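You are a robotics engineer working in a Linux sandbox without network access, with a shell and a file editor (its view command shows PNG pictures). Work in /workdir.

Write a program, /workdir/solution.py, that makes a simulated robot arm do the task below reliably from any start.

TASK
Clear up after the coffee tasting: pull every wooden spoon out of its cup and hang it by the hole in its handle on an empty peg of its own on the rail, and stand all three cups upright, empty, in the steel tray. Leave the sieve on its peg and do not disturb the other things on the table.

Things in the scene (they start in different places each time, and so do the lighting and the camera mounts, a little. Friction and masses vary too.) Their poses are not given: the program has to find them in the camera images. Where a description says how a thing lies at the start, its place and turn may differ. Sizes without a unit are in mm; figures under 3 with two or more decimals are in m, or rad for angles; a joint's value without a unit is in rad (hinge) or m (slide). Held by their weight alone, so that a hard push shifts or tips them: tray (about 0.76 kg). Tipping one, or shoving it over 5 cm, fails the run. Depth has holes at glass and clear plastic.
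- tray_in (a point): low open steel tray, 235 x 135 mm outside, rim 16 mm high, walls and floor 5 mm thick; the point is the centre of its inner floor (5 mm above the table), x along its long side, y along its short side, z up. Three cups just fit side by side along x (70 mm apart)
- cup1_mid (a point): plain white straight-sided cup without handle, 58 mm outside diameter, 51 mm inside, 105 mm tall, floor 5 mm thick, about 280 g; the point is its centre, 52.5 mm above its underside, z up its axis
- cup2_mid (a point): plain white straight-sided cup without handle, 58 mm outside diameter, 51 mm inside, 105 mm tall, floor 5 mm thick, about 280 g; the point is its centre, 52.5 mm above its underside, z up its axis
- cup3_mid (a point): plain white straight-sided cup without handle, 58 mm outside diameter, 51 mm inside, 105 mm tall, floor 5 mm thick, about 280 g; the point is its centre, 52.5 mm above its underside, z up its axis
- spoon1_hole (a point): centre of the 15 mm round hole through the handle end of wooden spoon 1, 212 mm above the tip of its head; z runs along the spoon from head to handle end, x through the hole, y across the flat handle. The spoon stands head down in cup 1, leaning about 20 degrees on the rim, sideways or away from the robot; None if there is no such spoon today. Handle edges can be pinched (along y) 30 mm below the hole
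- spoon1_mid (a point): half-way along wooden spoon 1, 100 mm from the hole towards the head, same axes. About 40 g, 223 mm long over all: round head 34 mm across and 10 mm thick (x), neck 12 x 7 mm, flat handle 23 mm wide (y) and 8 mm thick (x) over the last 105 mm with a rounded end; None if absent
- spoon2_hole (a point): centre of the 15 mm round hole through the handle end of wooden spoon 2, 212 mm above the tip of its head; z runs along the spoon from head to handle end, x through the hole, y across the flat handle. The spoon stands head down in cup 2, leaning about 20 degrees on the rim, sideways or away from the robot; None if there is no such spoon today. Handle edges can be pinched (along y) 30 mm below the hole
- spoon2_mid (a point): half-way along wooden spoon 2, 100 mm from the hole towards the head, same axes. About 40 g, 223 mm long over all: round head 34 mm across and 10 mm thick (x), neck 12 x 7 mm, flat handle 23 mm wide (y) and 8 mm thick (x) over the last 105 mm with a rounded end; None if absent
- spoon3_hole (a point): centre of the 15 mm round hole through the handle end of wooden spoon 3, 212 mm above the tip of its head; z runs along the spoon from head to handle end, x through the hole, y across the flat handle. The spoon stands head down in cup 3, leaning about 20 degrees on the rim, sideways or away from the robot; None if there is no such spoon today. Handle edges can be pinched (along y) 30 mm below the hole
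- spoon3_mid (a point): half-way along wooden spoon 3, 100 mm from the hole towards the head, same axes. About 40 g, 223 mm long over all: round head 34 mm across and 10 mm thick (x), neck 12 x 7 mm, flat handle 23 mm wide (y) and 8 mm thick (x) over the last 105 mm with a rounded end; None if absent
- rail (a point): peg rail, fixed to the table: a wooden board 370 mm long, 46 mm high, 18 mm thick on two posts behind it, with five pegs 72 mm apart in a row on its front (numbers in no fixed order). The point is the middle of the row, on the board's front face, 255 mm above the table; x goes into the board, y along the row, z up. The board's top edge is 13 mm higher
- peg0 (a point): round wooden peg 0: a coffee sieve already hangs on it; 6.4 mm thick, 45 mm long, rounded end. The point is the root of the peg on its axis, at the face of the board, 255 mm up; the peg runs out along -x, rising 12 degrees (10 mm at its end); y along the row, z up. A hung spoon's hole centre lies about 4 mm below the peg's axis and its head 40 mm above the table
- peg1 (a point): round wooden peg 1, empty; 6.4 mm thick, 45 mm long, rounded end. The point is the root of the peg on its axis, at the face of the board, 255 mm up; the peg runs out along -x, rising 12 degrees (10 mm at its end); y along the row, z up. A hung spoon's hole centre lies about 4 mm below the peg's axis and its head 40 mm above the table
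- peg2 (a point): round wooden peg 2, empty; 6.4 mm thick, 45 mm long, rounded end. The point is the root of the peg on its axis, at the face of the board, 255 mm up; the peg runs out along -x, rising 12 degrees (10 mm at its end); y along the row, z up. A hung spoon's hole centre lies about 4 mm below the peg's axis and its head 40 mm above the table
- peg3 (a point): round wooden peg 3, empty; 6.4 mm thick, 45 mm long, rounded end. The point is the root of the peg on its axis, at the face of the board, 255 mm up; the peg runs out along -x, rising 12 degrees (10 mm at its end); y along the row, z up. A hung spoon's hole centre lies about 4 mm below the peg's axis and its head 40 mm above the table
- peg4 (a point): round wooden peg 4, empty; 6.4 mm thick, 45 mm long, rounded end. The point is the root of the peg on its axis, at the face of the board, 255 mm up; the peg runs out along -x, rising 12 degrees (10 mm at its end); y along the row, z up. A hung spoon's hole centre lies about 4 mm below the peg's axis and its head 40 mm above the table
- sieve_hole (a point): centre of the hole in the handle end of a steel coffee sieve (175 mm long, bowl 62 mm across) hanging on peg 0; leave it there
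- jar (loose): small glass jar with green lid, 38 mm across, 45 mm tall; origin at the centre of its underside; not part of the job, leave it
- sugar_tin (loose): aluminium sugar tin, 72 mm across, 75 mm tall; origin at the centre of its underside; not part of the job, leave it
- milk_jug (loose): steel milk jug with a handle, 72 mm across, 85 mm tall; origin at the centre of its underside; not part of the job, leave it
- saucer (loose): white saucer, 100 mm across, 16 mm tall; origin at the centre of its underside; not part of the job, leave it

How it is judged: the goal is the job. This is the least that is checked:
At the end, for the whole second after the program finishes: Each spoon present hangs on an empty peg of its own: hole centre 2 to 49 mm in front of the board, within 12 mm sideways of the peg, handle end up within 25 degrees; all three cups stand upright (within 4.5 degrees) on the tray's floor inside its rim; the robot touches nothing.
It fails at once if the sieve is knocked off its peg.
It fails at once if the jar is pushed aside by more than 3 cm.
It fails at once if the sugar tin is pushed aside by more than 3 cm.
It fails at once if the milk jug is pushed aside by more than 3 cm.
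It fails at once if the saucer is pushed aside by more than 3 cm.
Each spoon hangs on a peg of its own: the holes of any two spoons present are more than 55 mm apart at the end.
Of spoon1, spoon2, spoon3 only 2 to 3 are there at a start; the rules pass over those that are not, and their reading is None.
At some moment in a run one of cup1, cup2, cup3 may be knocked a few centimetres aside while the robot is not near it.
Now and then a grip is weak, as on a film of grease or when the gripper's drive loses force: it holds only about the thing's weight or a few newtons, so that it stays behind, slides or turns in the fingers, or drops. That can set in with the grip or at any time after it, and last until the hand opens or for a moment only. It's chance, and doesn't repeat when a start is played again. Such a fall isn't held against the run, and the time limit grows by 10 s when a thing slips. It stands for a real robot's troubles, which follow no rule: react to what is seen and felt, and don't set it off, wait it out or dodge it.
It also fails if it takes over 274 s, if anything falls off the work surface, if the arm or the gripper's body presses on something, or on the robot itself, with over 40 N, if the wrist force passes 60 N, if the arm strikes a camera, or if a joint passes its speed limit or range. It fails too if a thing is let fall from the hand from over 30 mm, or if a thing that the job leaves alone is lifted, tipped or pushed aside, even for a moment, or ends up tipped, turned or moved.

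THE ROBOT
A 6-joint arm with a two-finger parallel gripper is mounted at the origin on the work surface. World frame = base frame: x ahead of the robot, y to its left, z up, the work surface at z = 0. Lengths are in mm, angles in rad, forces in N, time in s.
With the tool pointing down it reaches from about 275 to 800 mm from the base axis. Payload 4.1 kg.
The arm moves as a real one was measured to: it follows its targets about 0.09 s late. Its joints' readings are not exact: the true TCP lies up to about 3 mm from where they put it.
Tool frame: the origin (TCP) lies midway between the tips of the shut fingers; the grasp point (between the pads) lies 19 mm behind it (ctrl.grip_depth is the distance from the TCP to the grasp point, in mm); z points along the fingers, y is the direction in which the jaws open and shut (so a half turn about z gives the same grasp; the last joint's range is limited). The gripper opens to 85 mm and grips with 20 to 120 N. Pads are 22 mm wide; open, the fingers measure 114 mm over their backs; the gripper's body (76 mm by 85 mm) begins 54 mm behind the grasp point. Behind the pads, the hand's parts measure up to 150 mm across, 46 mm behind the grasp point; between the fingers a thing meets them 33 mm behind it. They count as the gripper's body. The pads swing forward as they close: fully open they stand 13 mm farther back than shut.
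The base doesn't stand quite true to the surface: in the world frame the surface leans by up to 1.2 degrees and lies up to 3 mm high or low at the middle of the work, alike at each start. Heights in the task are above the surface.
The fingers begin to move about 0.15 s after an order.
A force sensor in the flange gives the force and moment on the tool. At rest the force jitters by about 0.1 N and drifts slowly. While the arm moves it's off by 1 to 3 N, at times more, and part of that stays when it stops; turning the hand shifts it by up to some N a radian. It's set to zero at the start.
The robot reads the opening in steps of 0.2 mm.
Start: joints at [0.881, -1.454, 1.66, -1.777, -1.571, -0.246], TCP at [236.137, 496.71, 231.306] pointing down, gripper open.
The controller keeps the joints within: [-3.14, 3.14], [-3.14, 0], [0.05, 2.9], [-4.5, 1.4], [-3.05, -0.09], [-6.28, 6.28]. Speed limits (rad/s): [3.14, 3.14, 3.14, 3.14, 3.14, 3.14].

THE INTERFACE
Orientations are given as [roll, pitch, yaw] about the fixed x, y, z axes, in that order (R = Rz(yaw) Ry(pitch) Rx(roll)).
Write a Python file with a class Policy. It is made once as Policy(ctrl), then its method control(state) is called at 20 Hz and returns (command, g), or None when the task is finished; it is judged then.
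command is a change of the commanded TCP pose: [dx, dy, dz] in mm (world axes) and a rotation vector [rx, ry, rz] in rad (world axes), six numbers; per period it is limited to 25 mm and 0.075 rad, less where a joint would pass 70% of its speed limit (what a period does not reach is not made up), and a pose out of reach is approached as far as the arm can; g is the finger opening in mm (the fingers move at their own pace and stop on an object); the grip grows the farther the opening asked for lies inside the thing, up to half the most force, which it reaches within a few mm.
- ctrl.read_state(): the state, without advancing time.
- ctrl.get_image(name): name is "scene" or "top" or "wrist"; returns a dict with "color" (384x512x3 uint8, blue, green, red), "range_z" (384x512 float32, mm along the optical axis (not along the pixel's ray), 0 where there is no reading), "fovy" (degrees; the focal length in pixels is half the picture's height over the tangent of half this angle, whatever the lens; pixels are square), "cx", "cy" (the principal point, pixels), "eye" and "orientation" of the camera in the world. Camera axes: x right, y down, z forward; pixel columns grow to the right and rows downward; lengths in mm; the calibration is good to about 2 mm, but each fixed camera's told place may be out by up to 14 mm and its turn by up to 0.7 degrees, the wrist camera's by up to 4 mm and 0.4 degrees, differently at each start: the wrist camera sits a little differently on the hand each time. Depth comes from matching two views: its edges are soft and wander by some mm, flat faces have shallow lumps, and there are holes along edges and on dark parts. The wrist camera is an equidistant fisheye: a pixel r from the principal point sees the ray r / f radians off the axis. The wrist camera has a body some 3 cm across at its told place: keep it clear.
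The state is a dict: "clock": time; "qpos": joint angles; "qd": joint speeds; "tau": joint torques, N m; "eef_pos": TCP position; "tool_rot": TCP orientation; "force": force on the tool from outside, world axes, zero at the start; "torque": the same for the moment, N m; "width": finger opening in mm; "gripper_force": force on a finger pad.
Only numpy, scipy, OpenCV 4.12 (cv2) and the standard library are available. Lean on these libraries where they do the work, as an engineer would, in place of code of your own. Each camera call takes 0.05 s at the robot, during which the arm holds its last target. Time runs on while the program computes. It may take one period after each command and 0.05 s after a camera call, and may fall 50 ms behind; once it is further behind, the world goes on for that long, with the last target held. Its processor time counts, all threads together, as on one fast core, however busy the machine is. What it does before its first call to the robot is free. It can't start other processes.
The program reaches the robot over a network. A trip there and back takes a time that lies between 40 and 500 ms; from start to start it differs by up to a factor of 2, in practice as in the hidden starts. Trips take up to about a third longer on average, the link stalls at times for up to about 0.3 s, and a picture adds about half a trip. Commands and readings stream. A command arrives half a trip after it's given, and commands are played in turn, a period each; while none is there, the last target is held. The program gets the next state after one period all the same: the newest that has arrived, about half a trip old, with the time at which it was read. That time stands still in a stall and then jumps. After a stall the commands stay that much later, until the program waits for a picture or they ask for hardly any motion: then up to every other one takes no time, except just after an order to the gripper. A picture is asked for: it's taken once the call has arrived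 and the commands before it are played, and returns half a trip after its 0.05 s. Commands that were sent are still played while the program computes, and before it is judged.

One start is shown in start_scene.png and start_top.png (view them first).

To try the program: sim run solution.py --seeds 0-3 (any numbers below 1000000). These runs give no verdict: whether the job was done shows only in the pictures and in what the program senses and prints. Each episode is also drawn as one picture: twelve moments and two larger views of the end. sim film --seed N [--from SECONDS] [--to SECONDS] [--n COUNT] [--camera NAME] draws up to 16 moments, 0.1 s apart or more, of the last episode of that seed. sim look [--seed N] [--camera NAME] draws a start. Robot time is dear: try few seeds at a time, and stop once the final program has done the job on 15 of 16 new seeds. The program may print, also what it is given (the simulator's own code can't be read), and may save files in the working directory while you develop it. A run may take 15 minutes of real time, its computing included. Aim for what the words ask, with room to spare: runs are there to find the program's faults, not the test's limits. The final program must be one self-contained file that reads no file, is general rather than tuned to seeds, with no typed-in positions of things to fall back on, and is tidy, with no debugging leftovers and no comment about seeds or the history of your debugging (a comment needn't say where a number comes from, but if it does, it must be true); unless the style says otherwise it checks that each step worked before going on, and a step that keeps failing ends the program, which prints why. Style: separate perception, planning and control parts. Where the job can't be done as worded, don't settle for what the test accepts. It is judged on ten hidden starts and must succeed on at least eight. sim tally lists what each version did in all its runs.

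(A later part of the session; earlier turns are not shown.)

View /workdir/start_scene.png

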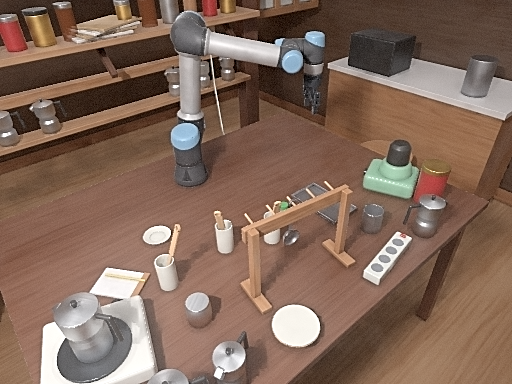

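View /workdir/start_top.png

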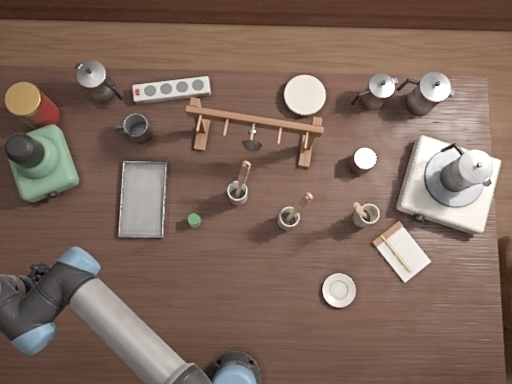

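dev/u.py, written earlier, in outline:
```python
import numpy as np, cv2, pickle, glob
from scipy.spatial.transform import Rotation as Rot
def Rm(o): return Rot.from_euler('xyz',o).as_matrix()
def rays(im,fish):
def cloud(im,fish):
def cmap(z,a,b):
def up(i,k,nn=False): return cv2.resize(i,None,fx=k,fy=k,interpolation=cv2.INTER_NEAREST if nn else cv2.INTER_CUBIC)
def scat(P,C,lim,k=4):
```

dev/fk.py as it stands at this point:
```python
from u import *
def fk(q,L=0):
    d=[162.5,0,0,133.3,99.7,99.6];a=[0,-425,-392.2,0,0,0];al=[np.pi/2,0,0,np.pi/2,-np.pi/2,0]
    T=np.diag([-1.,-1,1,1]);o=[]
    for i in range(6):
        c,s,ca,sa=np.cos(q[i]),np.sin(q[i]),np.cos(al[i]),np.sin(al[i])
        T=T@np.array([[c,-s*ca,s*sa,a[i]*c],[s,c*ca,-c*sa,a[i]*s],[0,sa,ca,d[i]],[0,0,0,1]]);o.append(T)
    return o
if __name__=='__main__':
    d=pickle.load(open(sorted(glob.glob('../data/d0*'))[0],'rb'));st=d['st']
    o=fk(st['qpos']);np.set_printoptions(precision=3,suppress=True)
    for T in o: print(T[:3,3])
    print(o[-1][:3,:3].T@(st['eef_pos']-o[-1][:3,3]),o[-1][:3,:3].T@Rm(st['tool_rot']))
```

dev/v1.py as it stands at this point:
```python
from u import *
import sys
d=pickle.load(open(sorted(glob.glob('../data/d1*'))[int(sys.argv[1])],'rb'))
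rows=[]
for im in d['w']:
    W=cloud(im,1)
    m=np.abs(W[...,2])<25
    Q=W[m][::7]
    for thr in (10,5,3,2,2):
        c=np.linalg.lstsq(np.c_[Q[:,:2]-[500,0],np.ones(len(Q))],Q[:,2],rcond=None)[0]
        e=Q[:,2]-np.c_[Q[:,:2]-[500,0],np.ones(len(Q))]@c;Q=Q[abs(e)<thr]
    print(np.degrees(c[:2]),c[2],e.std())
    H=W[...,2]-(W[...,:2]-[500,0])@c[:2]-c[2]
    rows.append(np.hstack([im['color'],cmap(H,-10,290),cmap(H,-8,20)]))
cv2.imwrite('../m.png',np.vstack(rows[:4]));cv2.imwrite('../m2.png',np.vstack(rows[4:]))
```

```bash
cd /workdir; cat > solution.py <<'E'
"""Clear up after the coffee tasting: hang the spoons on the rail, stand the cups in the tray.

Parts: geometry, perception (wrist camera), planning, control, and the job that uses them.
Lengths are in mm, angles in rad. Poses are 4x4 matrices in the table frame: the base frame,
levelled so that the measured work surface is z = 0.
"""
from collections import Counter
from dataclasses import dataclass, field

import cv2
import numpy as np
from numpy.linalg import inv, norm
from scipy import ndimage, sparse
from scipy.optimize import least_squares
from scipy.sparse.csgraph import connected_components, dijkstra
from scipy.spatial import cKDTree
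from scipy.spatial.transform import Rotation

cv2.setNumThreads(1)

# Cup frame: origin at the centre of its underside, z up its axis.
CUP_COUNT, CUP_RADIUS, CUP_HEIGHT, CUP_WALL, CUP_FLOOR = 3, 29.0, 105.0, 3.5, 5.0
# Spoon frame: origin in the hole, z towards the handle end, x through the hole away from the viewer.
HANDLE_WIDTH, HANDLE_THICKNESS, HOLE_RADIUS = 23.0, 8.0, 7.5
HANDLE_END, HANDLE_START, HEAD_CENTRE, HEAD_RADIUS, NECK_WIDTH = 11.0, -94.0, -195.0, 17.0, 12.0
# Rail frame: origin on the board's face in the middle of the peg row, x into the board.
PEG_HEIGHT, BOARD_TOP, BOARD_LENGTH = 255.0, 13.0, 370.0
PEG_OFFSETS = 72.0 * np.arange(-2, 3)
PEG_LENGTH, PEG_RADIUS, PEG_RISE = 45.0, 3.2, np.radians(12)
# Tray frame: origin on the table under its centre, x along its long side.
TRAY_HALF, TRAY_WALL, TRAY_FLOOR, TRAY_RIM = np.array([117.5, 67.5]), 5.0, 5.0, 16.0
SLOT_OFFSETS = 70.0 * np.arange(-1, 2)

FULLY_OPEN, PAD_HALF_WIDTH = 85.0, 11.0
PERIOD = 0.05
UP = np.array([0.0, 0.0, 1.0])


class StepFailed(Exception):
    """A step did not have the expected result; the message says why."""


# ====================================================================== geometry

def pose(position=(0, 0, 0), roll=0.0, pitch=0.0, yaw=0.0):
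    frame = np.eye(4)
    frame[:3, :3] = Rotation.from_euler("xyz", [roll, pitch, yaw]).as_matrix()
    frame[:3, 3] = position
    return frame


def pose_from_axes(position, z_axis, x_hint):
    z = z_axis / norm(z_axis)
    x = x_hint - z * (x_hint @ z)
    x = x / norm(x)
    frame = np.eye(4)
    frame[:3] = np.column_stack([x, np.cross(z, x), z, position])
    return frame


def tool_pose(position, yaw=0.0, tilt=0.0):
    """Tool pointing down with its camera side towards `yaw`, then tipped that way by `tilt`."""
    return pose(position, np.pi, -tilt, yaw)


def shifted(frame, offset):
    return pose(offset) @ frame


def apply(frame, points):
    return np.asarray(points, float) @ frame[:3, :3].T + frame[:3, 3]


def local(frame, points):
    return (np.asarray(points, float) - frame[:3, 3]) @ frame[:3, :3]


def heading(frame):
    return np.arctan2(frame[1, 0], frame[0, 0])


def wrap(angle):
    return (angle + np.pi) % (2 * np.pi) - np.pi


def gap(a, b):
    """Distance and angle between two poses."""
    return norm(a[:3, 3] - b[:3, 3]), Rotation.from_matrix(a[:3, :3].T @ b[:3, :3]).magnitude()


def between(values, low, high):
    return (values > low) & (values < high)


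# ==================================================================== perception

@dataclass
class View:
    """One wrist picture as a point cloud, without the hand's own parts."""
    points: np.ndarray
    colours: np.ndarray
    eye: np.ndarray
    tool: np.ndarray

    def moved(self, frame):
        return View(apply(frame, self.points), self.colours, apply(frame, self.eye), frame @ self.tool)


@dataclass(eq=False)
class Cup:
    frame: np.ndarray

    @property
    def xy(self):
        return self.frame[:2, 3]

    @property
    def upright(self):
        return self.frame[2, 2] > 0.9


@dataclass(eq=False)
class Spoon:
    frame: np.ndarray
    cup: Cup = None


@dataclass
class Scene:
    rail: np.ndarray
    tray: np.ndarray
    sieve_peg: int
    fixtures: np.ndarray = None                    # points of everything that stays where it is
    spoon_count: int = 0
    cups: list = field(default_factory=list)
    spoons: list = field(default_factory=list)     # those not yet hung
    hung: dict = field(default_factory=dict)       # peg number -> pose of its spoon


def make_view(image, to_table, tool, opening):
    """Unproject the fisheye depth picture, dropping the smeared pixels along depth edges."""
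    depth = cv2.medianBlur(image["range_z"], 3)
    rows, cols = depth.shape
    focal = rows / 2 / np.tan(np.radians(image["fovy"]) / 2)
    step = cv2.morphologyEx(depth, cv2.MORPH_GRADIENT, cv2.getStructuringElement(cv2.MORPH_CROSS, (3, 3)))
    v, u = np.nonzero(between(depth, 40, 1100) & (step < 9 * depth / focal + 1))
    x, y = (u - image["cx"]) / focal, (v - image["cy"]) / focal
    angle = np.hypot(x, y) + 1e-9
    spread = np.tan(angle) / angle
    camera = to_table @ pose(image["eye"], *image["orientation"])
    points = apply(camera, np.column_stack([x * spread, y * spread, np.ones(len(x))]) * depth[v, u, None])
    hx, hy, hz = np.abs(local(tool, points) + [0, 0, 90]).T
    fingers = (hx < 27) & between(hy, opening / 2 - 3, 90) & (hz < 97)
    palm = (hx < 48) & (hy < 90) & (hz < 40)
    colours = image["color"][v, u]
    keep = ~(palm | fingers)
    return View(points[keep], colours[keep], camera[:3, 3], tool)


def thin_out(points, count):
    return points[::max(1, len(points) // count)]


def voxels(points, size, min_count=1):
    """Centres of the grid cells that hold at least `min_count` points."""
    shape = (1024,) * 3
    cells = np.clip(np.floor(points / size).astype(int) + 512, 0, 1023)
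    keys, counts = np.unique(np.ravel_multi_index(cells.T, shape), return_counts=True)
    return (np.column_stack(np.unravel_index(keys[counts >= min_count], shape)) - 511.5) * size


def clusters(points, size=4.0):
    """Split points into connected lumps, largest first."""
    cells = voxels(points, size)
    if len(cells) == 0:
        return []
    tree = cKDTree(cells)
    _, labels = connected_components(tree.sparse_distance_matrix(tree, 2.1 * size), directed=False)
    owner = labels[tree.query(points)[1]]
    return [points[owner == k] for k in np.argsort(-np.bincount(owner))]


class PlanGrid:
    """Top-down raster of the work area."""
    CELL, CORNER, SHAPE = 2.0, np.array([100.0, -650.0]), (430, 650)

    @classmethod
    def mark(cls, points):
        cells = np.round((points[:, :2] - cls.CORNER) / cls.CELL).astype(int)
        cells = cells[np.all((cells >= 0) & (cells < cls.SHAPE), axis=1)]
        grid = np.zeros(cls.SHAPE, np.uint8)
        grid[cells[:, 0], cells[:, 1]] = 1
        return grid

    @classmethod
    def place(cls, cells):
        return np.asarray(cells) * cls.CELL + cls.CORNER


def robust_fit(residuals, start, scale=1.0):
    return least_squares(residuals, start, loss="cauchy", f_scale=scale, max_nfev=40).x


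def fit_shape(distance, frame, points, free=range(6)):
    """Move `frame` until the points lie on the shape; `free` picks from x, y, z, roll, pitch, yaw."""
    points, free = local(frame, thin_out(points, 700)), list(free)

    def correction(values):
        change = np.zeros(6)
        change[free] = values
        return pose(change[:3], *(change[3:] / 50))

    return frame @ correction(robust_fit(lambda v: distance(local(correction(v), points)), np.zeros(len(free))))


def fit_surface(points):
    """Pose of the plane formed by the points near z = 0."""
    points = thin_out(points[np.abs(points[:, 2]) < 25], 8000)
    if len(points) < 500:
        raise StepFailed("the work surface is not in view")
    terms = np.column_stack([points[:, :2], np.ones(len(points))])
    inliers = np.ones(len(points), bool)
    for band in (10, 5, 3, 2, 2, 2):
        plane = np.linalg.lstsq(terms[inliers], points[inliers, 2], rcond=None)[0]
        inliers = np.abs(terms @ plane - points[:, 2]) < band
    return pose_from_axes([0, 0, plane[2]], np.array([-plane[0], -plane[1], 1]), np.array([1.0, 0, 0]))


def levelled(view):
    """The view's points with heights measured from the surface as this very view sees it."""
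    return np.column_stack([view.points[:, :2], local(fit_surface(view.points), view.points)[:, 2]])


# ---- rail

def find_rail(points):
    lumps = clusters(points[between(points[:, 2], PEG_HEIGHT - 28, PEG_HEIGHT + BOARD_TOP + 5)])
    for lump in lumps[:3]:
        face = lump[lump[:, 2] < PEG_HEIGHT - 6]
        if len(face) < 200:
            continue
        dx, dy, x, y = cv2.fitLine(np.float32(thin_out(face, 2000)[:, :2]), cv2.DIST_WELSCH, 0, 0.01, 0.001).ravel()
        inward = np.array([dy, -dx]) * np.sign(dy * x - dx * y)
        rail = pose([x, y, PEG_HEIGHT], yaw=np.arctan2(inward[1], inward[0]))
        seen = local(rail, lump)
        low, high = np.percentile(seen[between(seen[:, 0], -3, 15), 1], [0.3, 99.7])
        pegs = seen[between(seen[:, 0], -40, -10) & (seen[:, 2] > 0), 1]
        if abs(high - low - BOARD_LENGTH) < 35 and len(pegs) > 50:
            middle, spacing = (low + high) / 2, PEG_OFFSETS[1] - PEG_OFFSETS[0]
            phase = np.angle(np.exp(2j * np.pi * (pegs - middle) / spacing).sum())
            return rail @ pose([0, middle + phase * spacing / (2 * np.pi), 0])
    raise StepFailed("the rail was not found")


def peg_root(rail, peg):
    return rail @ pose([0, PEG_OFFSETS[peg], 0])


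def below_peg(points, root):
    """Points of whatever hangs on the peg."""
    x, y, z = local(root, points).T
    return points[between(x, -60, -2) & (np.abs(y) < 24) & between(z, -165, -40)]


def find_sieve_peg(points, rail):
    counts = [len(below_peg(points, peg_root(rail, peg))) for peg in range(len(PEG_OFFSETS))]
    if max(counts) < 100:
        raise StepFailed("the sieve was not found")
    return int(np.argmax(counts))


def measure_peg(view, root):
    """Refine a peg's root from close by: the board's face and top edge, then the peg itself."""
    x, y, z = local(root, view.points).T
    beside = between(np.abs(y), 14, 56)
    face = beside & (np.abs(x) < 9) & between(z, -22, 5)
    top = beside & between(x, 4, 14) & between(z, BOARD_TOP - 7, BOARD_TOP + 8)
    if face.sum() < 200 or top.sum() < 50:
        raise StepFailed("the board is not in view")
    root = root @ pose([np.median(x[face]), 0, np.median(z[top]) - BOARD_TOP])
    x, y, z = local(root @ pose(pitch=PEG_RISE), view.points).T
    shaft = between(x, 3 - PEG_LENGTH, -12) & (np.abs(y) < 12) & between(z, 0, 7)
    if shaft.sum() < 60:
        raise StepFailed("the peg is not in view")
    return root @ pose([0, np.median(y[shaft]), 0])


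# ---- tray

def rim_distance(points):
    return np.max(np.abs(points[:, :2]) - (TRAY_HALF - TRAY_WALL / 2), axis=1)


def refine_tray(points, tray):
    points = points[between(points[:, 2], TRAY_FLOOR + 4, TRAY_RIM + 4)]
    for band in (20, 6):
        rim = points[np.abs(rim_distance(local(tray, points))) < band]
        if len(rim) < 150:
            raise StepFailed("the tray's rim is not in view")
        tray = fit_shape(rim_distance, tray, rim, free=(0, 1, 5))
    return tray


def find_tray(points):
    floor = PlanGrid.mark(points[np.abs(points[:, 2] - TRAY_FLOOR) < 2])
    floor = cv2.morphologyEx(floor, cv2.MORPH_CLOSE, np.ones((2, 2), np.uint8))
    floor = cv2.morphologyEx(floor, cv2.MORPH_OPEN, cv2.getStructuringElement(cv2.MORPH_ELLIPSE, (15, 15)))
    for outline in cv2.findContours(floor, cv2.RETR_EXTERNAL, cv2.CHAIN_APPROX_SIMPLE)[0]:
        centre, sides, degrees = cv2.minAreaRect(np.float32(PlanGrid.place(outline[:, 0, ::-1])))
        if np.all(np.abs(np.sort(sides)[::-1] - 2 * (TRAY_HALF - TRAY_WALL)) < 25):
            yaw = np.radians(degrees + (0 if sides[0] > sides[1] else 90))
            return refine_tray(points, pose([*centre, 0], yaw=wrap(2 * yaw) / 2))
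    raise StepFailed("the tray was not found")


def over_tray(tray, points, margin=0.0):
    return np.all(np.abs(local(tray, points)[..., :2]) < TRAY_HALF + margin, axis=-1)


# ---- cups

def cup_distance(points):
    """Signed distance to the cup's surface."""
    r, z = np.hypot(points[:, 0], points[:, 1]), points[:, 2]
    outside = np.column_stack([r - CUP_RADIUS, np.abs(z - CUP_HEIGHT / 2) - CUP_HEIGHT / 2])
    solid = norm(np.maximum(outside, 0), axis=1) + np.minimum(outside.max(axis=1), 0)
    return np.maximum(solid, np.minimum(CUP_RADIUS - CUP_WALL - r, z - CUP_FLOOR))


def find_upright_cups(points):
    """Rings of the cup's size at the height of its rim."""
    ring_radius = CUP_RADIUS - CUP_WALL / 2
    band = points[between(points[:, 2], CUP_HEIGHT - 16, CUP_HEIGHT + 12)]
    radius = np.hypot(*np.mgrid[-22:23, -22:23]) * PlanGrid.CELL
    ring, around = np.abs(radius - ring_radius) < 2.5, (radius < 17) | between(radius, 36, 44)
    marks = cv2.dilate(PlanGrid.mark(band), np.ones((3, 3), np.uint8))
    score = cv2.filter2D(np.float32(marks), -1, np.float32(ring / ring.sum() - around / around.sum()))
    cups = []
    for _ in range(2 * CUP_COUNT):
        _, best, _, (col, row) = cv2.minMaxLoc(score)
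        if best < 0.35:
            break
        cv2.circle(score, (col, row), 22, 0, -1)
        centre = PlanGrid.place([row, col])
        rim = thin_out(band[np.abs(norm(band[:, :2] - centre, axis=1) - ring_radius) < 6], 600)
        centre = robust_fit(lambda c: norm(rim[:, :2] - c, axis=1) - ring_radius, centre)
        spokes = rim[:, :2] - centre
        on_ring = np.abs(norm(spokes, axis=1) - ring_radius) < 3.5
        sectors = np.histogram(np.arctan2(*spokes[on_ring].T), 24, (-np.pi, np.pi))[0]
        if np.mean(sectors > 0) > 0.6 and on_ring.mean() > 0.7:
            cups.append(Cup(pose([*centre, 0])))
    return cups


def measure_held_cup(view):
    """Pose of the gripped cup in the tool frame, from its near wall and rim; None if there is none."""
    points = local(view.tool, view.points[view.colours.max(axis=1) > 70])
    near = points[between(points[:, 0], 8, 48) & (np.abs(points[:, 1]) < 20) & between(points[:, 2], -60, 60)]
    if len(near) < 600:
        return None
    rim = np.percentile(near[:, 2], 2)
    wall = near[between(near[:, 2], rim + 8, rim + 70)]
    if len(wall) < 300:
        return None
    mouth = fit_shape(lambda p: np.hypot(p[:, 0], p[:, 1]) - CUP_RADIUS, pose([0, 0, rim], roll=np.pi),
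                      wall, free=(0, 1, 4))
    return mouth @ pose([0, 0, -CUP_HEIGHT])


# ---- spoons

def spoon_distance(points):
    """Signed distance to the spoon's surface."""
    x, y, z = points.T
    handle = np.maximum(np.hypot(y, np.maximum(z, 0)) - HANDLE_WIDTH / 2, HANDLE_START - z)
    neck = np.hypot(y, z - np.clip(z, HEAD_CENTRE, HANDLE_START)) - NECK_WIDTH / 2
    head = np.hypot(y, z - HEAD_CENTRE) - HEAD_RADIUS
    outline = np.maximum(np.minimum(handle, np.minimum(neck, head)), HOLE_RADIUS - np.hypot(y, z))
    outside = np.column_stack([outline, np.abs(x) - HANDLE_THICKNESS / 2])
    return norm(np.maximum(outside, 0), axis=1) + np.minimum(outside.max(axis=1), 0)


def long_axis(points):
    return np.linalg.svd(thin_out(voxels(points, 2.0), 1000) - points.mean(axis=0), full_matrices=False)[2][0]


def fit_spoon(points, towards_end, facing, free=range(6)):
    """Fit the spoon to points of its handle seen along `facing`; None if they do not match it."""
    frame = pose_from_axes(np.median(points, axis=0), towards_end, facing)
    for _ in range(2):
        x, y, z = local(frame, points).T
        end = np.percentile(z, 99.7)
        flat = between(z, end - 95, end - 22)
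        if flat.sum() < 30:
            return None
        middle = np.mean(np.percentile(y[flat], [3, 97]))
        frame = frame @ pose([np.median(x[flat]) + HANDLE_THICKNESS / 2, middle, end - HANDLE_END])
        frame = fit_shape(spoon_distance, frame, points, free=[k for k in free if k not in (1, 2)])
    return frame if np.mean(np.abs(spoon_distance(local(frame, points))) < 2.5) > 0.7 else None


def find_standing_spoon(points, cup):
    """The spoon whose handle rises out of this cup, or None."""
    near = between(points[:, 2], CUP_HEIGHT + 15, 238) & (norm(points[:, :2] - cup.xy, axis=1) < 90)
    for lump in clusters(points[near])[:3]:
        if len(lump) < 60 or np.ptp(lump[:, 2]) < 50:
            continue
        axis = long_axis(lump)
        axis *= np.sign(axis[2])
        middle = lump.mean(axis=0)
        foot = middle - axis * (middle[2] - CUP_HEIGHT / 2) / axis[2]
        if norm(foot[:2] - cup.xy) > CUP_RADIUS:
            continue
        for twist in (0, 0.8, -0.8, 1.57):
            facing = (pose_from_axes(middle, axis, -UP) @ pose(yaw=twist))[:3, 0]
            frame = fit_spoon(lump, axis, facing)
            if frame is not None:
                return Spoon(frame, cup)
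    return None


def measure_held_spoon(view):
    """Pose of the gripped spoon in the tool frame; None if there is none."""
    points = local(view.tool, view.points[view.colours.max(axis=1) > 90])
    x, y, z = points.T
    lumps = clusters(points[(np.abs(y) < 16) & between(z, -55, 45) & between(x, -70, 52)], 2.0)
    lumps = [lump for lump in lumps if len(lump) > 500 and np.min(norm(lump + [0, 0, 15], axis=1)) < 25]
    if not lumps:
        return None
    axis = long_axis(lumps[0]) * [1, 0, 1]
    axis *= np.sign(axis @ [1, 0, -1])
    return fit_spoon(lumps[0], axis, np.cross([0, -1, 0], axis), free=(0, 1, 2, 4))


def find_hung_spoon(points, root):
    """Pose of the spoon that hangs on the peg, or None."""
    body = local(root, below_peg(points, root))
    handle = body[body[:, 2] > HANDLE_START]
    if len(handle) < 60 or np.ptp(body[:, 2]) < 60:
        return None
    x, y, z = local(root, points).T
    if np.sum(between(x, -50, -2) & between(np.abs(y), 6, 15) & between(z, -10, 18)) < 8:
        return None
    return root @ pose([np.median(handle[:, 0]) + HANDLE_THICKNESS / 2, 0, 0])


# ---- the whole scene

def without_movables(points, scene):
    for cup in scene.cups:
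        points = points[cup_distance(local(cup.frame, points)) > 14]
    for frame in [spoon.frame for spoon in scene.spoons] + list(scene.hung.values()):
        points = points[spoon_distance(local(frame, points)) > 16]
    return points


def read_scene(views, scene=None):
    """Build the scene from the survey's views, or bring an earlier one up to date."""
    points = np.vstack([levelled(view) for view in views])
    points = points[points[:, 2] > 2.5]
    if scene is None:
        rail = find_rail(points)
        scene = Scene(rail, find_tray(points), find_sieve_peg(points, rail))
    else:
        scene.tray = refine_tray(points, scene.tray)
    scene.cups = find_upright_cups(points)
    scene.spoons = [spoon for cup in scene.cups if (spoon := find_standing_spoon(points, cup))]
    hung = {peg: find_hung_spoon(points, peg_root(scene.rail, peg))
            for peg in range(len(PEG_OFFSETS)) if peg != scene.sieve_peg}
    scene.hung = {peg: frame for peg, frame in hung.items() if frame is not None}
    scene.spoon_count = max(scene.spoon_count, len(scene.spoons) + len(scene.hung))
    if scene.fixtures is None:
        rest = without_movables(points[points[:, 2] > 6], scene)
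        scene.fixtures = voxels(rest[~over_tray(scene.tray, rest, 8)], 5.0, min_count=3)
    return scene


def track_cups(scene, view):
    """Update the upright cups in this view, and their spoons; returns the cups that were seen."""
    seen = []
    known = [cup for cup in scene.cups if cup.upright]
    found = find_upright_cups(view.points)
    pairs = sorted((norm(a.xy - b.xy), i, j) for i, a in enumerate(known) for j, b in enumerate(found))
    for distance, i, j in pairs:
        cup = known[i]
        if distance > 80 or cup in seen or found[j] is None:
            continue
        change = np.append(found[j].xy - cup.xy, 0)
        cup.frame, found[j] = found[j].frame, None
        seen.append(cup)
        for spoon in scene.spoons:
            if spoon.cup is cup:
                spoon.frame = shifted(spoon.frame, change)
    return seen


# ====================================================================== planning

JOINT_LOW = np.array([-3.0, -3.0, 0.25, -4.4, -2.85])
JOINT_HIGH = np.array([3.0, -0.15, 2.7, 1.3, -0.3])
CAMERA_PLACE = (83.0, -12.0, -143.0)

SPOON_OPENING = 48.0
PINCH_BELOW_HOLE, PINCH_BITE = 30.0, 12.0    # the bite is how far the fingertips reach past the handle's axis
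PINCH_ANGLES = np.radians([58, 50, 66, 43])  # between the tool's axis and the spoon's, best first
HANG_LEAN = np.radians(8)
PEG_STANDOFF = 62.0
CUP_BITE = 40.0                              # fingertips this far below the rim
CARRY_LOW, CARRY_HIGH = TRAY_RIM + 10, CUP_HEIGHT + 25
ROOM = 15.0                                  # clearance that is enough


def arm_posture(frames):
    """Inverse kinematics (elbow up) for tool poses (n, 4, 4): the first five joints and the
    places of wrist 2, wrist 1 and the elbow. Poses out of reach give NaN."""
    upper, fore, shoulder, sideways, wrist_link, tool_length = 425.0, 392.2, 162.5, 133.3, 99.7, 272.9
    axis = frames[:, :3, 2]
    wrist2 = frames[:, :3, 3] - tool_length * axis
    with np.errstate(invalid="ignore"):
        q1 = np.arctan2(wrist2[:, 1], wrist2[:, 0]) - np.arcsin(sideways / norm(wrist2[:, :2], axis=1))
        out = np.column_stack([np.cos(q1), np.sin(q1), 0 * q1])
        left = np.cross(UP, out)
        q5 = -np.arccos(np.sum(axis * left, axis=1))
        link = np.cross(axis, left)
        link /= norm(link, axis=1, keepdims=True)
        wrist1 = wrist2 - wrist_link * link - sideways * left
        r, z = np.sum(wrist1 * out, axis=1), wrist1[:, 2] - shoulder
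        q3 = np.arccos((r ** 2 + z ** 2 - upper ** 2 - fore ** 2) / (2 * upper * fore))
        q2 = -np.arctan2(z, r) - np.arctan2(fore * np.sin(q3), upper + fore * np.cos(q3))
        q4 = -np.arctan2(link[:, 2], np.sum(link * out, axis=1)) - np.pi / 2 - q2 - q3
    elbow = upper * np.cos(q2)[:, None] * out + (shoulder - upper * np.sin(q2))[:, None] * UP
    return np.column_stack([q1, q2, q3, q4, q5]), wrist2, wrist1, elbow


def hand_spheres(opening):
    """The hand as rows of x, y, z, radius in the tool frame."""
    half = opening / 2
    side = [(0, half + 5, -10, 10), (0, half + 5, -23, 10), (0, half + 7, -37, 12),
            (0, 24 + 0.65 * half, -52, 14), (0, 36 + 0.5 * half, -68, 17), (0, 47, -92, 19),
            (20, 20, -92, 20), (-20, 20, -92, 20)]
    mirrored = [(x, -y, z, r) for x, y, z, r in side]
    centre = [(0, 0, -120, 44), (0, 0, -160, 44), (0, 0, -215, 48), (*CAMERA_PLACE, 30), (50, 0, -155, 22)]
    return np.array(side + mirrored + centre, float)


def placed_spheres(frame, heights, radii):
    return np.column_stack([apply(frame, np.outer(heights, UP)), np.broadcast_to(radii, len(heights))])


def spoon_spheres(frame):
    heights = np.linspace(HEAD_CENTRE, 0, 14)
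    return placed_spheres(frame, heights, np.where(heights < HEAD_CENTRE + 5, 15, 9))


def cup_spheres(frame):
    return placed_spheres(frame, np.linspace(CUP_RADIUS - 5, CUP_HEIGHT - CUP_RADIUS + 12, 4), CUP_RADIUS)


def cup_points(frame):
    angle, z = (a.ravel() for a in np.meshgrid(np.linspace(0, 2 * np.pi, 30), np.linspace(5, CUP_HEIGHT, 11)))
    return apply(frame, np.column_stack([CUP_RADIUS * np.cos(angle), CUP_RADIUS * np.sin(angle), z]))


def spoon_points(frame):
    grid = np.mgrid[-4:5:8, -16:17:5.4, -212:12:5.5].reshape(3, -1).T
    return apply(frame, grid[spoon_distance(grid) < 1.5])


class Space:
    """Clearance of the robot, and of what it carries, from the scene less the `ignored` things."""
    FAR = 60.0

    def __init__(self, scene, ignored=()):
        parts = [scene.fixtures] + [spoon_points(frame) for frame in scene.hung.values()]
        parts += [cup_points(cup.frame) for cup in scene.cups if cup not in ignored]
        parts += [spoon_points(spoon.frame) for spoon in scene.spoons if spoon not in ignored]
        self.tree = cKDTree(np.vstack(parts))

    def sphere_clearance(self, centres, radii):
        distance = self.tree.query(centres, distance_upper_bound=np.max(radii) + self.FAR)[0]
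        return np.minimum(np.min(distance - radii, axis=-1), self.FAR)

    def clearance(self, frames, spheres):
        """The least clearance over tool poses; -inf if the arm cannot take one of them."""
        frames = np.reshape(frames, (-1, 4, 4))
        joints, wrist2, wrist1, elbow = arm_posture(frames)
        if not np.all(between(joints, JOINT_LOW, JOINT_HIGH)):
            return -np.inf
        hand = np.einsum("nij,kj->nki", frames[:, :3, :3], spheres[:, :3]) + frames[:, None, :3, 3]
        forearm = wrist1[:, None] + np.linspace(0, 1, 7)[:, None] * (elbow - wrist1)[:, None]
        arm = np.concatenate([forearm, wrist2[:, None], (wrist1 + wrist2)[:, None] / 2], axis=1)
        own = np.min(norm(hand[:, :, None] - forearm[:, None], axis=3) - spheres[:, 3, None]) - 52
        return min(own, arm[..., 2].min() - 60, self.sphere_clearance(hand, spheres[:, 3]).min(),
                   self.sphere_clearance(arm, 62.0).min())


# ---- trajectories, as rows of x, y, z, roll, pitch, yaw

def to_row(frame, previous=None):
    """The pose as a row, its angles continuing from `previous` without winding up the last joint."""
    row = np.concatenate([frame[:3, 3], Rotation.from_matrix(frame[:3, :3]).as_euler("xyz")])
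    if previous is not None:
        row[3:] = previous[3:] + wrap(row[3:] - previous[3:])
        if abs(row[5]) > 4.2 and abs(row[5] - previous[5]) > 0.6:
            row[5] = wrap(row[5])
    return row


def to_frames(rows):
    frames = np.tile(np.eye(4), (len(rows), 1, 1))
    frames[:, :3, :3] = Rotation.from_euler("xyz", rows[:, 3:]).as_matrix()
    frames[:, :3, 3] = rows[:, :3]
    return frames


def trajectory(start, waypoints, speed, turn_rate=1.1, joint_rate=1.5):
    """One row per period through the waypoints, within the speed limits and with a soft start and stop."""
    knots = [start]
    for frame in waypoints:
        knots.extend(np.linspace(knots[-1], to_row(frame, knots[-1]), 9)[1:])
    knots = np.array(knots)
    steps = np.diff(knots, axis=0)
    joint_steps = np.nan_to_num(np.diff(arm_posture(to_frames(knots))[0], axis=0))
    last_joint = np.abs(steps[:, 5]) + np.abs(joint_steps[:, 0])
    spans = np.max([norm(steps[:, :3], axis=1) / speed, norm(steps[:, 3:], axis=1) / turn_rate,
                    np.abs(joint_steps).max(axis=1) / joint_rate, last_joint / (1.2 * joint_rate)], axis=0)
    times = np.concatenate([[0], np.cumsum(spans + 1e-6)])
    window = np.hanning(11 if speed > 100 else 7)
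    ticks = PERIOD * np.arange(1 - len(window), np.ceil(times[-1] / PERIOD) + len(window) - 1)
    return np.column_stack([np.convolve(np.interp(ticks, times, column), window / window.sum(), "valid")
                            for column in knots.T])[1:]


def at_height(frame, height):
    return shifted(frame, UP * max(0.0, height - frame[2, 3]))


def plan_transit(space, start, goal, spheres, speed):
    """The lowest clear way to the goal: straight, or up, across and down."""
    here = to_frames(start[None])[0]
    wanted = min(ROOM, space.clearance(here, spheres) - 3, space.clearance(goal, spheres) - 3)
    routes = [[goal]] + [[at_height(here, z), at_height(goal, z), goal] for z in (190, 260, 330, 390, 450, 510)]
    options = []
    for route in routes:
        rows = trajectory(start, route, speed)
        options.append((space.clearance(to_frames(rows), spheres), rows))
        if options[-1][0] >= max(wanted, 0):
            return rows
    clearance, rows = max(options, key=lambda option: option[0])
    if clearance < max(min(wanted, 0), -15):
        raise StepFailed("no clear way for the arm")
    return rows


def best_option(options, least=0.0):
    """From (clearance, value) pairs in order of preference: the first with room, else the roomiest."""
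    best = (least, None)
    for clearance, value in options:
        if clearance >= ROOM:
            return clearance, value
        if clearance > best[0]:
            best = (clearance, value)
    return best


# ---- spoons

def backed_off(frame, distance):
    return frame @ pose([0, 0, -distance])


def pinch_pose(spoon_frame, angle):
    return spoon_frame @ tool_pose([0, 0, -PINCH_BELOW_HOLE], tilt=angle) @ pose([0, 0, PINCH_BITE])


def plan_pinch(scene, spoon):
    """Clearance and (look-from pose, grasp pose) for pinching the spoon's handle."""
    space, hand = Space(scene, [spoon]), hand_spheres(SPOON_OPENING)

    def options():
        for side in (0, np.pi):
            for angle in PINCH_ANGLES:
                grasp = pinch_pose(spoon.frame @ pose(yaw=side), angle)
                if grasp[2, 2] < -0.3:
                    look = at_height(backed_off(grasp, 60), spoon.frame[2, 3] + 30)
                    yield space.clearance([look, backed_off(grasp, 40), grasp], hand), (look, grasp)

    return best_option(options())


def way_out_of_cup(spoon_frame, cup):
    """Two offsets that draw a spoon out with its head on the cup's axis, clear of the wall."""
    head = apply(spoon_frame, [0, 0, HEAD_CENTRE])
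    inward = cup.xy - head[:2]
    return np.append(inward, 60.0), np.append(inward, CUP_HEIGHT + HEAD_RADIUS + 25 - head[2])


def on_peg(root, distance):
    """Pose of a spoon whose hole is on the peg's axis, `distance` in front of the board."""
    return root @ pose([-distance, 0, distance * np.tan(PEG_RISE)], pitch=HANG_LEAN)


def thread_depth(held):
    """How near the board the hole may come before the fingertips do; None if the grip is unfit."""
    corners = np.array([(x, 0, z) for x in (-PAD_HALF_WIDTH, PAD_HALF_WIDTH) for z in (0, -38)], float)
    angle = np.arccos(-held[2, 2])
    if not np.radians(33) < angle < np.radians(80) or local(held, corners)[1:, 2].max() > 8:
        return None
    reach = local(held @ pose(pitch=-HANG_LEAN), corners)[:, 0].max()
    return max(reach, 8) + 8 if reach < 22 and local(held, corners[2])[2] < -12 else None


def choose_peg(scene, held, near):
    """The empty peg with room for the hand and spoon, preferring one with empty neighbours."""
    space = Space(scene)
    spheres = np.vstack([hand_spheres(HANDLE_WIDTH), spoon_spheres(held)[:-3]])
    taken = {scene.sieve_peg, *scene.hung}

    def cost(peg):
        return norm(peg_root(scene.rail, peg)[:2, 3] - near) + 300 * (abs(peg - scene.sieve_peg) == 1)

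    def options():
        for peg in sorted(set(range(len(PEG_OFFSETS))) - taken, key=cost):
            tool = on_peg(peg_root(scene.rail, peg), PEG_STANDOFF) @ inv(held)
            yield space.clearance([shifted(tool, UP * z) for z in (0, 30, 60)], spheres), peg

    return best_option(options())[1]


# ---- cups

def slot_place(tray, slot):
    return apply(tray, [SLOT_OFFSETS[slot], 0, 0])[:2]


def slot_of(tray, cup):
    """The slot in which the cup stands, or None."""
    x, y, _ = local(tray, cup.frame[:3, 3])
    slot = int(np.argmin(np.abs(SLOT_OFFSETS - x)))
    return slot if cup.upright and abs(x - SLOT_OFFSETS[slot]) < 8 and abs(y) < 25 else None


def cup_grasp_pose(xy, yaw, underside=0.0):
    return tool_pose([*xy, underside + CUP_HEIGHT - CUP_BITE], yaw)


def plan_cup_grasp(scene, cup, slot):
    """Clearance and the hand's (yaw at the cup, yaw at the slot); the jaws open across the tray."""
    space, hand = Space(scene, [cup]), hand_spheres(FULLY_OPEN)

    def room(xy, yaw):
        return space.clearance([cup_grasp_pose(xy, yaw, z) for z in (0, 40, 80, 120)], hand)

    def options():
        for turn in np.radians([0, 20, -20, 45, -45, 70, -70, 90]):
            for yaw in heading(scene.tray) + np.array([0, np.pi]):
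                yield min(room(cup.xy, yaw + turn), room(slot_place(scene.tray, slot), yaw)), (yaw + turn, yaw)

    return best_option(options())


def plan_low_route(space, start, goal, spheres):
    """Corners (x, y) of a way round the obstacles for the tool held like `goal`; None if there is none."""
    cell, ends = 10.0, np.array([start[:2, 3], goal[:2, 3]])
    corner = ends.min(axis=0) - 160
    shape = tuple(np.ceil((np.ptp(ends, axis=0) + 320) / cell).astype(int))
    nodes = np.indices(shape).reshape(2, -1).T * cell + corner
    offsets = apply(goal, spheres[:, :3]) - np.append(ends[1], 0)

    def room(places):
        centres = np.column_stack([places, np.zeros(len(places))])[:, None] + offsets
        return np.where(between(norm(places, axis=1), 300, 780), space.sphere_clearance(centres, spheres[:, 3]), -1)

    clearance = room(nodes)
    toll = 1 + 60 * np.clip(1 - clearance / 35, 0, 2) ** 2
    tree = cKDTree(nodes)
    a, b = tree.query_pairs(1.5 * cell, output_type="ndarray").T
    graph = sparse.csr_matrix((norm(nodes[a] - nodes[b], axis=1) * (toll[a] + toll[b]), (a, b)), (len(nodes),) * 2)
    first, last = tree.query(ends)[1]
    towards_goal = dijkstra(graph, directed=False, indices=last, return_predecessors=True)[1]
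    chain = [first]
    while chain[-1] != last:
        chain.append(towards_goal[chain[-1]])
    route = np.vstack([ends[0], nodes[chain[1:-1]], ends[1]])
    route = cv2.approxPolyDP(np.float32(route), 0.6 * cell, False)[:, 0].astype(float)
    dense = np.vstack([np.linspace(p, q, 20) for p, q in zip(route, route[1:])] + [ends])
    return route if room(dense).min() > 4 else None


def plan_carry(scene, cup, start, held, slot, yaw):
    """Tool poses that take the lifted cup to just above its slot: low over the table if there is a way."""
    space = Space(scene, [cup])
    spheres = np.vstack([hand_spheres(2 * CUP_RADIUS), cup_spheres(held)])
    goal = tool_pose([0, 0, start[2, 3]], yaw)
    goal[:2, 3] = slot_place(scene.tray, slot) - (goal @ held)[:2, 3]
    shadow = placed_spheres(held, [12 - CARRY_LOW], CUP_RADIUS)
    route = plan_low_route(space, start, goal, np.vstack([spheres[spheres[:, 2] > -150], shadow]))
    if route is not None:
        poses = [tool_pose([*xy, start[2, 3]], yaw) for xy in route[1:-1]] + [goal]
        if space.clearance(to_frames(trajectory(to_row(start), poses, 150)), spheres) > 3:
            return poses
    rise = UP * (CARRY_HIGH - CARRY_LOW)
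    poses = [shifted(start, rise), shifted(goal, rise), goal]
    if space.clearance(to_frames(trajectory(to_row(start), poses, 150)), spheres) < 0:
        raise StepFailed("no clear way to the tray")
    return poses


# ======================================================================= control

class Arm:
    """Motion, gripper and camera. Methods that take time are generators of controller commands."""

    def __init__(self, ctrl):
        self.ctrl = ctrl
        self.state = ctrl.read_state()
        self.to_table = np.eye(4)
        self.row = to_row(self.measured())
        self.opening = FULLY_OPEN

    @property
    def pose(self):
        return pose(self.row[:3], *self.row[3:])

    def measured(self):
        return self.to_table @ pose(self.state["eef_pos"], *self.state["tool_rot"])

    def level(self, surface):
        """From now on work in the frame of `surface`."""
        self.row = to_row(inv(surface) @ self.pose, self.row)
        self.to_table = inv(surface) @ self.to_table

    def step_to(self, row):
        before = self.pose
        self.row = np.array(row)
        after, to_world = self.pose, self.to_table[:3, :3].T
        turn = Rotation.from_matrix(after[:3, :3] @ before[:3, :3].T).as_rotvec()
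        yield np.concatenate([to_world @ (after[:3, 3] - before[:3, 3]), to_world @ turn]), self.opening

    def hold(self, seconds):
        end = self.state["clock"] + seconds
        while self.state["clock"] < end:
            yield np.zeros(6), self.opening

    def settle(self, guard=None):
        """Wait for the arm to reach its target; False if `guard` trips first."""
        deadline = self.state["clock"] + 1.2
        while self.state["clock"] < deadline:
            yield np.zeros(6), self.opening
            if guard and guard():
                return False
            distance, angle = gap(self.measured(), self.pose)
            if distance < 0.3 and angle < 0.002 and np.abs(self.state["qd"]).max() < 0.02:
                return True
        if gap(self.measured(), self.pose)[0] > 3:
            self.row = to_row(self.measured(), self.row)
            raise StepFailed("the arm did not reach its target")
        return True

    def force_guard(self, limit):
        """A test for a force that rises faster than the sensor's offset drifts."""
        offset, recent = self.state["force"].copy(), []

        def tripped():
            recent.append(self.state["force"] - offset)
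            offset[:] += 0.03 * recent[-1]
            return norm(np.mean(recent[-2:], axis=0)) > limit

        return tripped

    def follow(self, rows, limit=14.0):
        """Play a trajectory. On contact, back up along it until clear and return False."""
        guard, played = self.force_guard(limit), [self.row]
        for row in rows:
            yield from self.step_to(row)
            played.append(self.row)
            if guard():
                break
        else:
            if (yield from self.settle(guard)):
                return True
        played = np.array(played)
        reached = np.argmin(norm(played[:, :3] - self.measured()[:3, 3], axis=1))
        for row in played[max(reached - 3, 0):][::-1]:
            yield from self.step_to(row)
        yield from self.settle()
        return False

    def try_move(self, *waypoints, speed=150.0, limit=14.0):
        return (yield from self.follow(trajectory(self.row, waypoints, speed), limit))

    def move(self, *waypoints, speed=150.0, limit=14.0):
        if not (yield from self.try_move(*waypoints, speed=speed, limit=limit)):
            raise StepFailed("unexpected contact")

    def grip(self, opening):
        """Order a finger opening, wait for the fingers to stop and return the opening they reached."""
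        self.opening = opening
        yield from self.hold(0.4)
        for _ in range(15):
            width = self.state["width"]
            yield from self.hold(0.09)
            if abs(self.state["width"] - width) < 0.3:
                break
        return self.state["width"]

    def look(self):
        return make_view(self.ctrl.get_image("wrist"), self.to_table, self.pose, self.state["width"])


# ======================================================================= the job

SURVEY_POSES = [tool_pose([400, 270, 400], tilt=0.35), tool_pose([400, 0, 400], tilt=0.35),
                tool_pose([400, -280, 400], tilt=0.35), tool_pose([520, 0, 400], tilt=0.8)]
MAX_FAILURES = 4


class Job:
    """The sequence of steps. Each checks its result; after a failure the scene is surveyed anew."""

    def __init__(self, arm):
        self.arm = arm
        self.scene = None

    def log(self, text):
        print(f"{self.arm.state['clock']:6.1f} s  {text}")

    def run(self):
        failures = Counter()
        surveyed = False
        while True:
            name, step = self.next_step() if surveyed else ("survey", self.survey())
            if step is None:
                self.log("done: the spoons hang on the rail and the cups stand in the tray")
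                return
            try:
                yield from step
                surveyed = name == "survey" or self.work_left()
            except StepFailed as failure:
                self.log(f"{name} failed: {failure}")
                failures[name] += 1
                if failures[name] >= MAX_FAILURES:
                    self.log(f"giving up: {name} failed {MAX_FAILURES} times")
                    return
                surveyed = False

    def work_left(self):
        scene = self.scene
        return bool(scene.spoons) or any(slot_of(scene.tray, cup) is None for cup in scene.cups)

    def next_step(self):
        scene = self.scene
        if scene.spoons:
            return "hanging a spoon", self.hang_spoon()
        if self.work_left():
            return "moving a cup", self.move_cup()
        return "done", None

    def transit(self, goal, load=None, ignored=(), speed=330.0):
        arm = self.arm
        spheres = hand_spheres(max(arm.opening, arm.state["width"]))
        if load is not None:
            spheres = np.vstack([spheres, load])
        if not (yield from arm.follow(plan_transit(Space(self.scene, ignored), arm.row, goal, spheres, speed))):
            raise StepFailed("unexpected contact on the way")

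    def survey(self):
        arm = self.arm
        arm.opening = FULLY_OPEN
        poses = SURVEY_POSES
        yield from arm.move(at_height(arm.pose, 330), speed=250)
        views = []
        for frame in poses:
            yield from arm.move(frame, speed=350)
            views.append(arm.look())
        if self.scene is None:
            surface = fit_surface(np.vstack([view.points[::8] for view in views]))
            arm.level(surface)
            views = [view.moved(inv(surface)) for view in views]
        scene = self.scene = read_scene(views, self.scene)
        placed = sum(slot_of(scene.tray, cup) is not None for cup in scene.cups)
        self.log(f"survey: {len(scene.cups)} cups ({placed} in the tray), "
                 f"{len(scene.spoons)} spoons to hang, {len(scene.hung)} hung")
        if len(scene.cups) != CUP_COUNT:
            raise StepFailed(f"{len(scene.cups)} cups were found")
        if len(scene.spoons) + len(scene.hung) < scene.spoon_count:
            raise StepFailed("a spoon is missing")

    # ---- spoons

    def hang_spoon(self):
        scene = self.scene
        spoon = max(scene.spoons, key=lambda s: (min(plan_pinch(scene, s)[0], ROOM), s.frame[0, 3]))
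        held = yield from self.pick_spoon(spoon)
        for _ in range(3):
            peg = choose_peg(scene, held, self.arm.pose[:2, 3]) if thread_depth(held) else None
            if peg is None:
                break
            root = peg_root(scene.rail, peg)
            yield from self.transit(on_peg(root, PEG_STANDOFF) @ inv(held), spoon_spheres(held), speed=250)
            if (yield from self.thread(root)):
                yield from self.release_on_peg(peg)
                return
            held = self.check_spoon(self.arm.look())
        raise StepFailed("the spoon could not be hung")

    def pick_spoon(self, spoon):
        """Pinch the handle and lift the spoon clear; returns its pose in the tool frame."""
        arm, scene = self.arm, self.scene
        arm.opening = SPOON_OPENING
        plan = plan_pinch(scene, spoon)[1]
        for _ in range(3):
            if plan is None:
                raise StepFailed("no room to pinch the spoon")
            yield from self.transit(plan[0])
            view = arm.look()
            track_cups(scene, view)
            found = find_standing_spoon(view.points, spoon.cup)
            if found is None:
                raise StepFailed("the spoon is no longer where it was")
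            spoon.frame = found.frame
            plan = plan_pinch(scene, spoon)[1]
            if plan is not None and np.all(np.less(gap(plan[0], arm.pose), (20, 0.25))):
                break
        else:
            raise StepFailed("the spoon keeps moving")
        grasp = plan[1]
        yield from arm.move(backed_off(grasp, 40), grasp, speed=90, limit=8)
        width = yield from arm.grip(HANDLE_WIDTH - 9)
        if abs(width - HANDLE_WIDTH) > 4:
            yield from arm.grip(SPOON_OPENING)
            yield from arm.move(backed_off(grasp, 50))
            raise StepFailed(f"the fingers closed to {width:.0f} mm, not on the handle's edges")
        yield from arm.move(*(shifted(grasp, offset) for offset in way_out_of_cup(spoon.frame, spoon.cup)), speed=100)
        scene.spoons.remove(spoon)
        return self.check_spoon(arm.look())

    def check_spoon(self, view):
        if self.arm.state["width"] < HANDLE_WIDTH - 7:
            raise StepFailed("the spoon slipped out of the fingers")
        held = measure_held_spoon(view)
        if held is None:
            raise StepFailed("the spoon is not seen in the fingers")
        return held

    def thread(self, root):
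        """Line the hole up with the peg, both seen in one picture, and slide it on; True if it is on."""
        arm = self.arm
        for _ in range(4):
            view = arm.look()
            held, root = self.check_spoon(view), measure_peg(view, root)
            depth = thread_depth(held)
            if depth is None:
                return False
            lined_up = on_peg(root, PEG_STANDOFF) @ inv(held)
            if np.all(np.less(gap(lined_up, arm.pose), (2.5, 0.05))):
                break
            yield from arm.move(lined_up, speed=60)
        else:
            return False
        yield from arm.try_move(lined_up, on_peg(root, depth) @ inv(held), speed=35, limit=5)
        hole = (arm.pose @ self.check_spoon(arm.look()))[:3, 3]
        x, y, z = local(root @ pose(pitch=PEG_RISE), hole)
        if -x < PEG_LENGTH - 13 and np.hypot(y, z) < HOLE_RADIUS - 1:
            yield from arm.try_move(shifted(arm.pose, -UP * max(z + 2.5, 0)), speed=20, limit=5)
            return True
        yield from arm.move(lined_up, speed=50)
        return False

    def release_on_peg(self, peg):
        arm, scene = self.arm, self.scene
        yield from arm.grip(SPOON_OPENING - 8)
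        yield from arm.move(shifted(arm.pose, scene.rail[:3, :3] @ [-70, 0, 25]), speed=100)
        frame = find_hung_spoon(arm.look().points, peg_root(scene.rail, peg))
        if frame is None:
            raise StepFailed("the spoon is not on its peg")
        scene.hung[peg] = frame
        self.log(f"spoon hung, {-local(scene.rail, frame[:3, 3])[0]:.0f} mm in front of the board")

    # ---- cups

    def move_cup(self):
        arm, scene = self.arm, self.scene
        loose = [cup for cup in scene.cups if slot_of(scene.tray, cup) is None]
        free = set(range(len(SLOT_OFFSETS))) - {slot_of(scene.tray, cup) for cup in scene.cups}
        cup = min(loose, key=lambda c: norm(c.xy - scene.tray[:2, 3]))
        if over_tray(scene.tray, cup.frame[:3, 3]):
            slot = min(free, key=lambda k: norm(slot_place(scene.tray, k) - cup.xy))
        else:
            slot = max(free, key=lambda k: norm(slot_place(scene.tray, k)))
        held, yaw = yield from self.pick_cup(cup, slot)
        poses = plan_carry(scene, cup, arm.pose, held, slot, yaw)
        yield from arm.move(*poses, speed=150, limit=8)
        view = arm.look()
        held = self.check_cup(view)
        scene.tray = refine_tray(view.points, scene.tray)
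        yield from self.set_cup_down(view, held, slot_place(scene.tray, slot))
        cup.frame = pose([*slot_place(scene.tray, slot), 0])
        if cup not in track_cups(scene, arm.look()) or slot_of(scene.tray, cup) != slot:
            raise StepFailed("the cup does not stand in its place in the tray")
        self.log(f"cup placed, {norm(cup.xy - slot_place(scene.tray, slot)):.1f} mm from the middle of its place")

    def pick_cup(self, cup, slot):
        """Grip the cup and lift it a little; returns its pose in the tool frame and the yaw for the slot."""
        arm, scene = self.arm, self.scene
        arm.opening = FULLY_OPEN
        yaws = plan_cup_grasp(scene, cup, slot)[1]
        for _ in range(3):
            if yaws is None:
                raise StepFailed("no room to grip the cup")
            yield from self.transit(cup_grasp_pose(cup.xy, yaws[0], 120))
            if cup not in track_cups(scene, arm.look()):
                raise StepFailed("the cup is no longer where it was")
            yaws = plan_cup_grasp(scene, cup, slot)[1]
            if yaws is not None and np.all(np.less(gap(cup_grasp_pose(cup.xy, yaws[0], 120), arm.pose), (15, 0.1))):
                break
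        else:
            raise StepFailed("the cup keeps moving")
        grasp = cup_grasp_pose(cup.xy, yaws[0], TRAY_FLOOR * over_tray(scene.tray, cup.frame[:3, 3]))
        yield from arm.move(shifted(grasp, 70 * UP), grasp, speed=130, limit=8)
        width = yield from arm.grip(2 * CUP_RADIUS - 9)
        if abs(width - 2 * CUP_RADIUS) > 4:
            yield from arm.grip(FULLY_OPEN)
            raise StepFailed(f"the fingers closed to {width:.0f} mm, not on the cup")
        yield from arm.move(cup_grasp_pose(cup.xy, yaws[0], CARRY_LOW), speed=60)
        return self.check_cup(arm.look()), yaws[1]

    def check_cup(self, view):
        held = measure_held_cup(view)
        if held is None or (view.tool @ held)[2, 3] < TRAY_RIM + 3:
            yield_ = None
            raise StepFailed("the cup slipped in the fingers")
        return held

    def set_cup_down(self, view, held, xy):
        arm = self.arm
        now = arm.pose @ held
        around = view.points[(norm(view.points[:, :2] - xy, axis=1) < 60) & (view.points[:, 2] < TRAY_RIM - 5)]
        floor = np.median(around[:, 2]) if len(around) > 50 else TRAY_FLOOR
        down = shifted(arm.pose, np.append(xy, floor) - now[:3, 3])
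        yield from arm.try_move(at_height(down, arm.pose[2, 3]), shifted(down, 3 * UP), speed=40, limit=6)
        yield from arm.try_move(shifted(arm.pose, -5 * UP), speed=7, limit=2.5)
        yield from arm.grip(FULLY_OPEN)
        yield from arm.move(shifted(arm.pose, 125 * UP), speed=160)


class Policy:
    def __init__(self, ctrl):
        self.arm = Arm(ctrl)
        self.commands = Job(self.arm).run()

    def control(self, state):
        self.arm.state = state
        return next(self.commands, None)
E
cat > dev/t1.py <<'E'
import sys,time; sys.path.insert(0,'..')
from u import *
import solution as S
from fk import fk
np.set_printoptions(precision=2,suppress=True,linewidth=200)
for f in sorted(glob.glob('../data/d1*')):
    d=pickle.load(open(f,'rb'))
    t=time.process_time()
    views=[]
    for i in (0,2,3,5):
        im=d['w'][i];st=im['st'];T=S.pose(st['eef_pos'],*st['tool_rot'])
        views.append(S.make_view(im,np.eye(4),T,st['width']))
        if f==sorted(glob.glob('../data/d1*'))[0]: print(S.arm_posture(T[None])[0],st['qpos'])
    print('views',time.process_time()-t)
    surf=S.fit_surface(np.vstack([v.points[::8] for v in views]))
    views=[v.moved(np.linalg.inv(surf)) for v in views]
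    sc=S.read_scene(views)
    print(time.process_time()-t,S.to_row(sc.rail),S.to_row(sc.tray),sc.sieve_peg,sc.hung.keys(),len(sc.fixtures))
    for c in sc.cups: print('cup',c.xy)
    for s in sc.spoons: print('spoon',s.frame[:3,3],np.degrees(S.to_row(s.frame)[3:]), S.plan_pinch(sc,s)[0])
    print(time.process_time()-t)
E
cd dev; python3 t1.py
```

```text
[[ 0.36 -1.74  1.75 -1.89 -1.69]] [ 0.36 -1.74  1.75 -1.89 -1.68  0.34]
[[-0.44 -2.05  1.82 -1.64 -1.43]] [-0.45 -2.05  1.82 -1.64 -1.43 -0.42]
[[-1.02 -1.83  1.66 -1.58 -1.29]] [-1.02 -1.83  1.66 -1.58 -1.29 -0.99]
[[-0.64 -2.02  2.3  -2.61 -1.1 ]] [-0.64 -2.03  2.3  -2.61 -1.09 -0.45]
views 0.5204041500000001
2.251483032 [631.18  51.5  255.     0.     0.     0.14] [440.56 281.48   0.     0.     0.     0.12] 1 dict_keys([]) 10774
cup [494.54  -5.07]
cup [ 401.22 -225.42]
cup [ 512.97 -275.72]
spoon [516.65  49.8  203.63] [-2.33 21.6  68.12] 41.35896319248057
spoon [ 461.76 -225.09  202.44] [ -6.27  21.44 -13.22] 60.0
spoon [ 574.12 -264.46  202.89] [-3.64 22.25  7.59] 22.50995180674701
2.315202247
views 0.4616755060000002
1.940474295 [631.64 -52.51 255.     0.     0.    -0.12] [525.33 247.15   0.     0.     0.     0.15] 1 dict_keys([]) 10402
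cup [495.18 -36.74]
cup [ 473.74 -389.64]
cup [ 450.99 -181.41]
spoon [ 533.72 -377.66  202.23] [-5.03 22.21  6.74] 60.0
spoon [ 501.4  -216.01  203.22] [ -2.33  21.95 -35.45] 32.68196582056055
1.9857065950000004
views 0.4478988570000002
2.020326774 [648.34  -3.08 255.     0.     0.     0.03] [462.22 304.65   0.     0.     0.     0.06] 0 dict_keys([]) 10299
cup [456.43  15.34]
cup [ 416.79 -276.3 ]
cup [ 503.8  -153.87]
spoon [ 431.87 -336.68  202.67] [  2.83  22.3  -73.74] 60.0
spoon [ 543.03 -202.76  203.02] [  3.39  22.42 -48.66] 54.972345747057744
2.061734351
```

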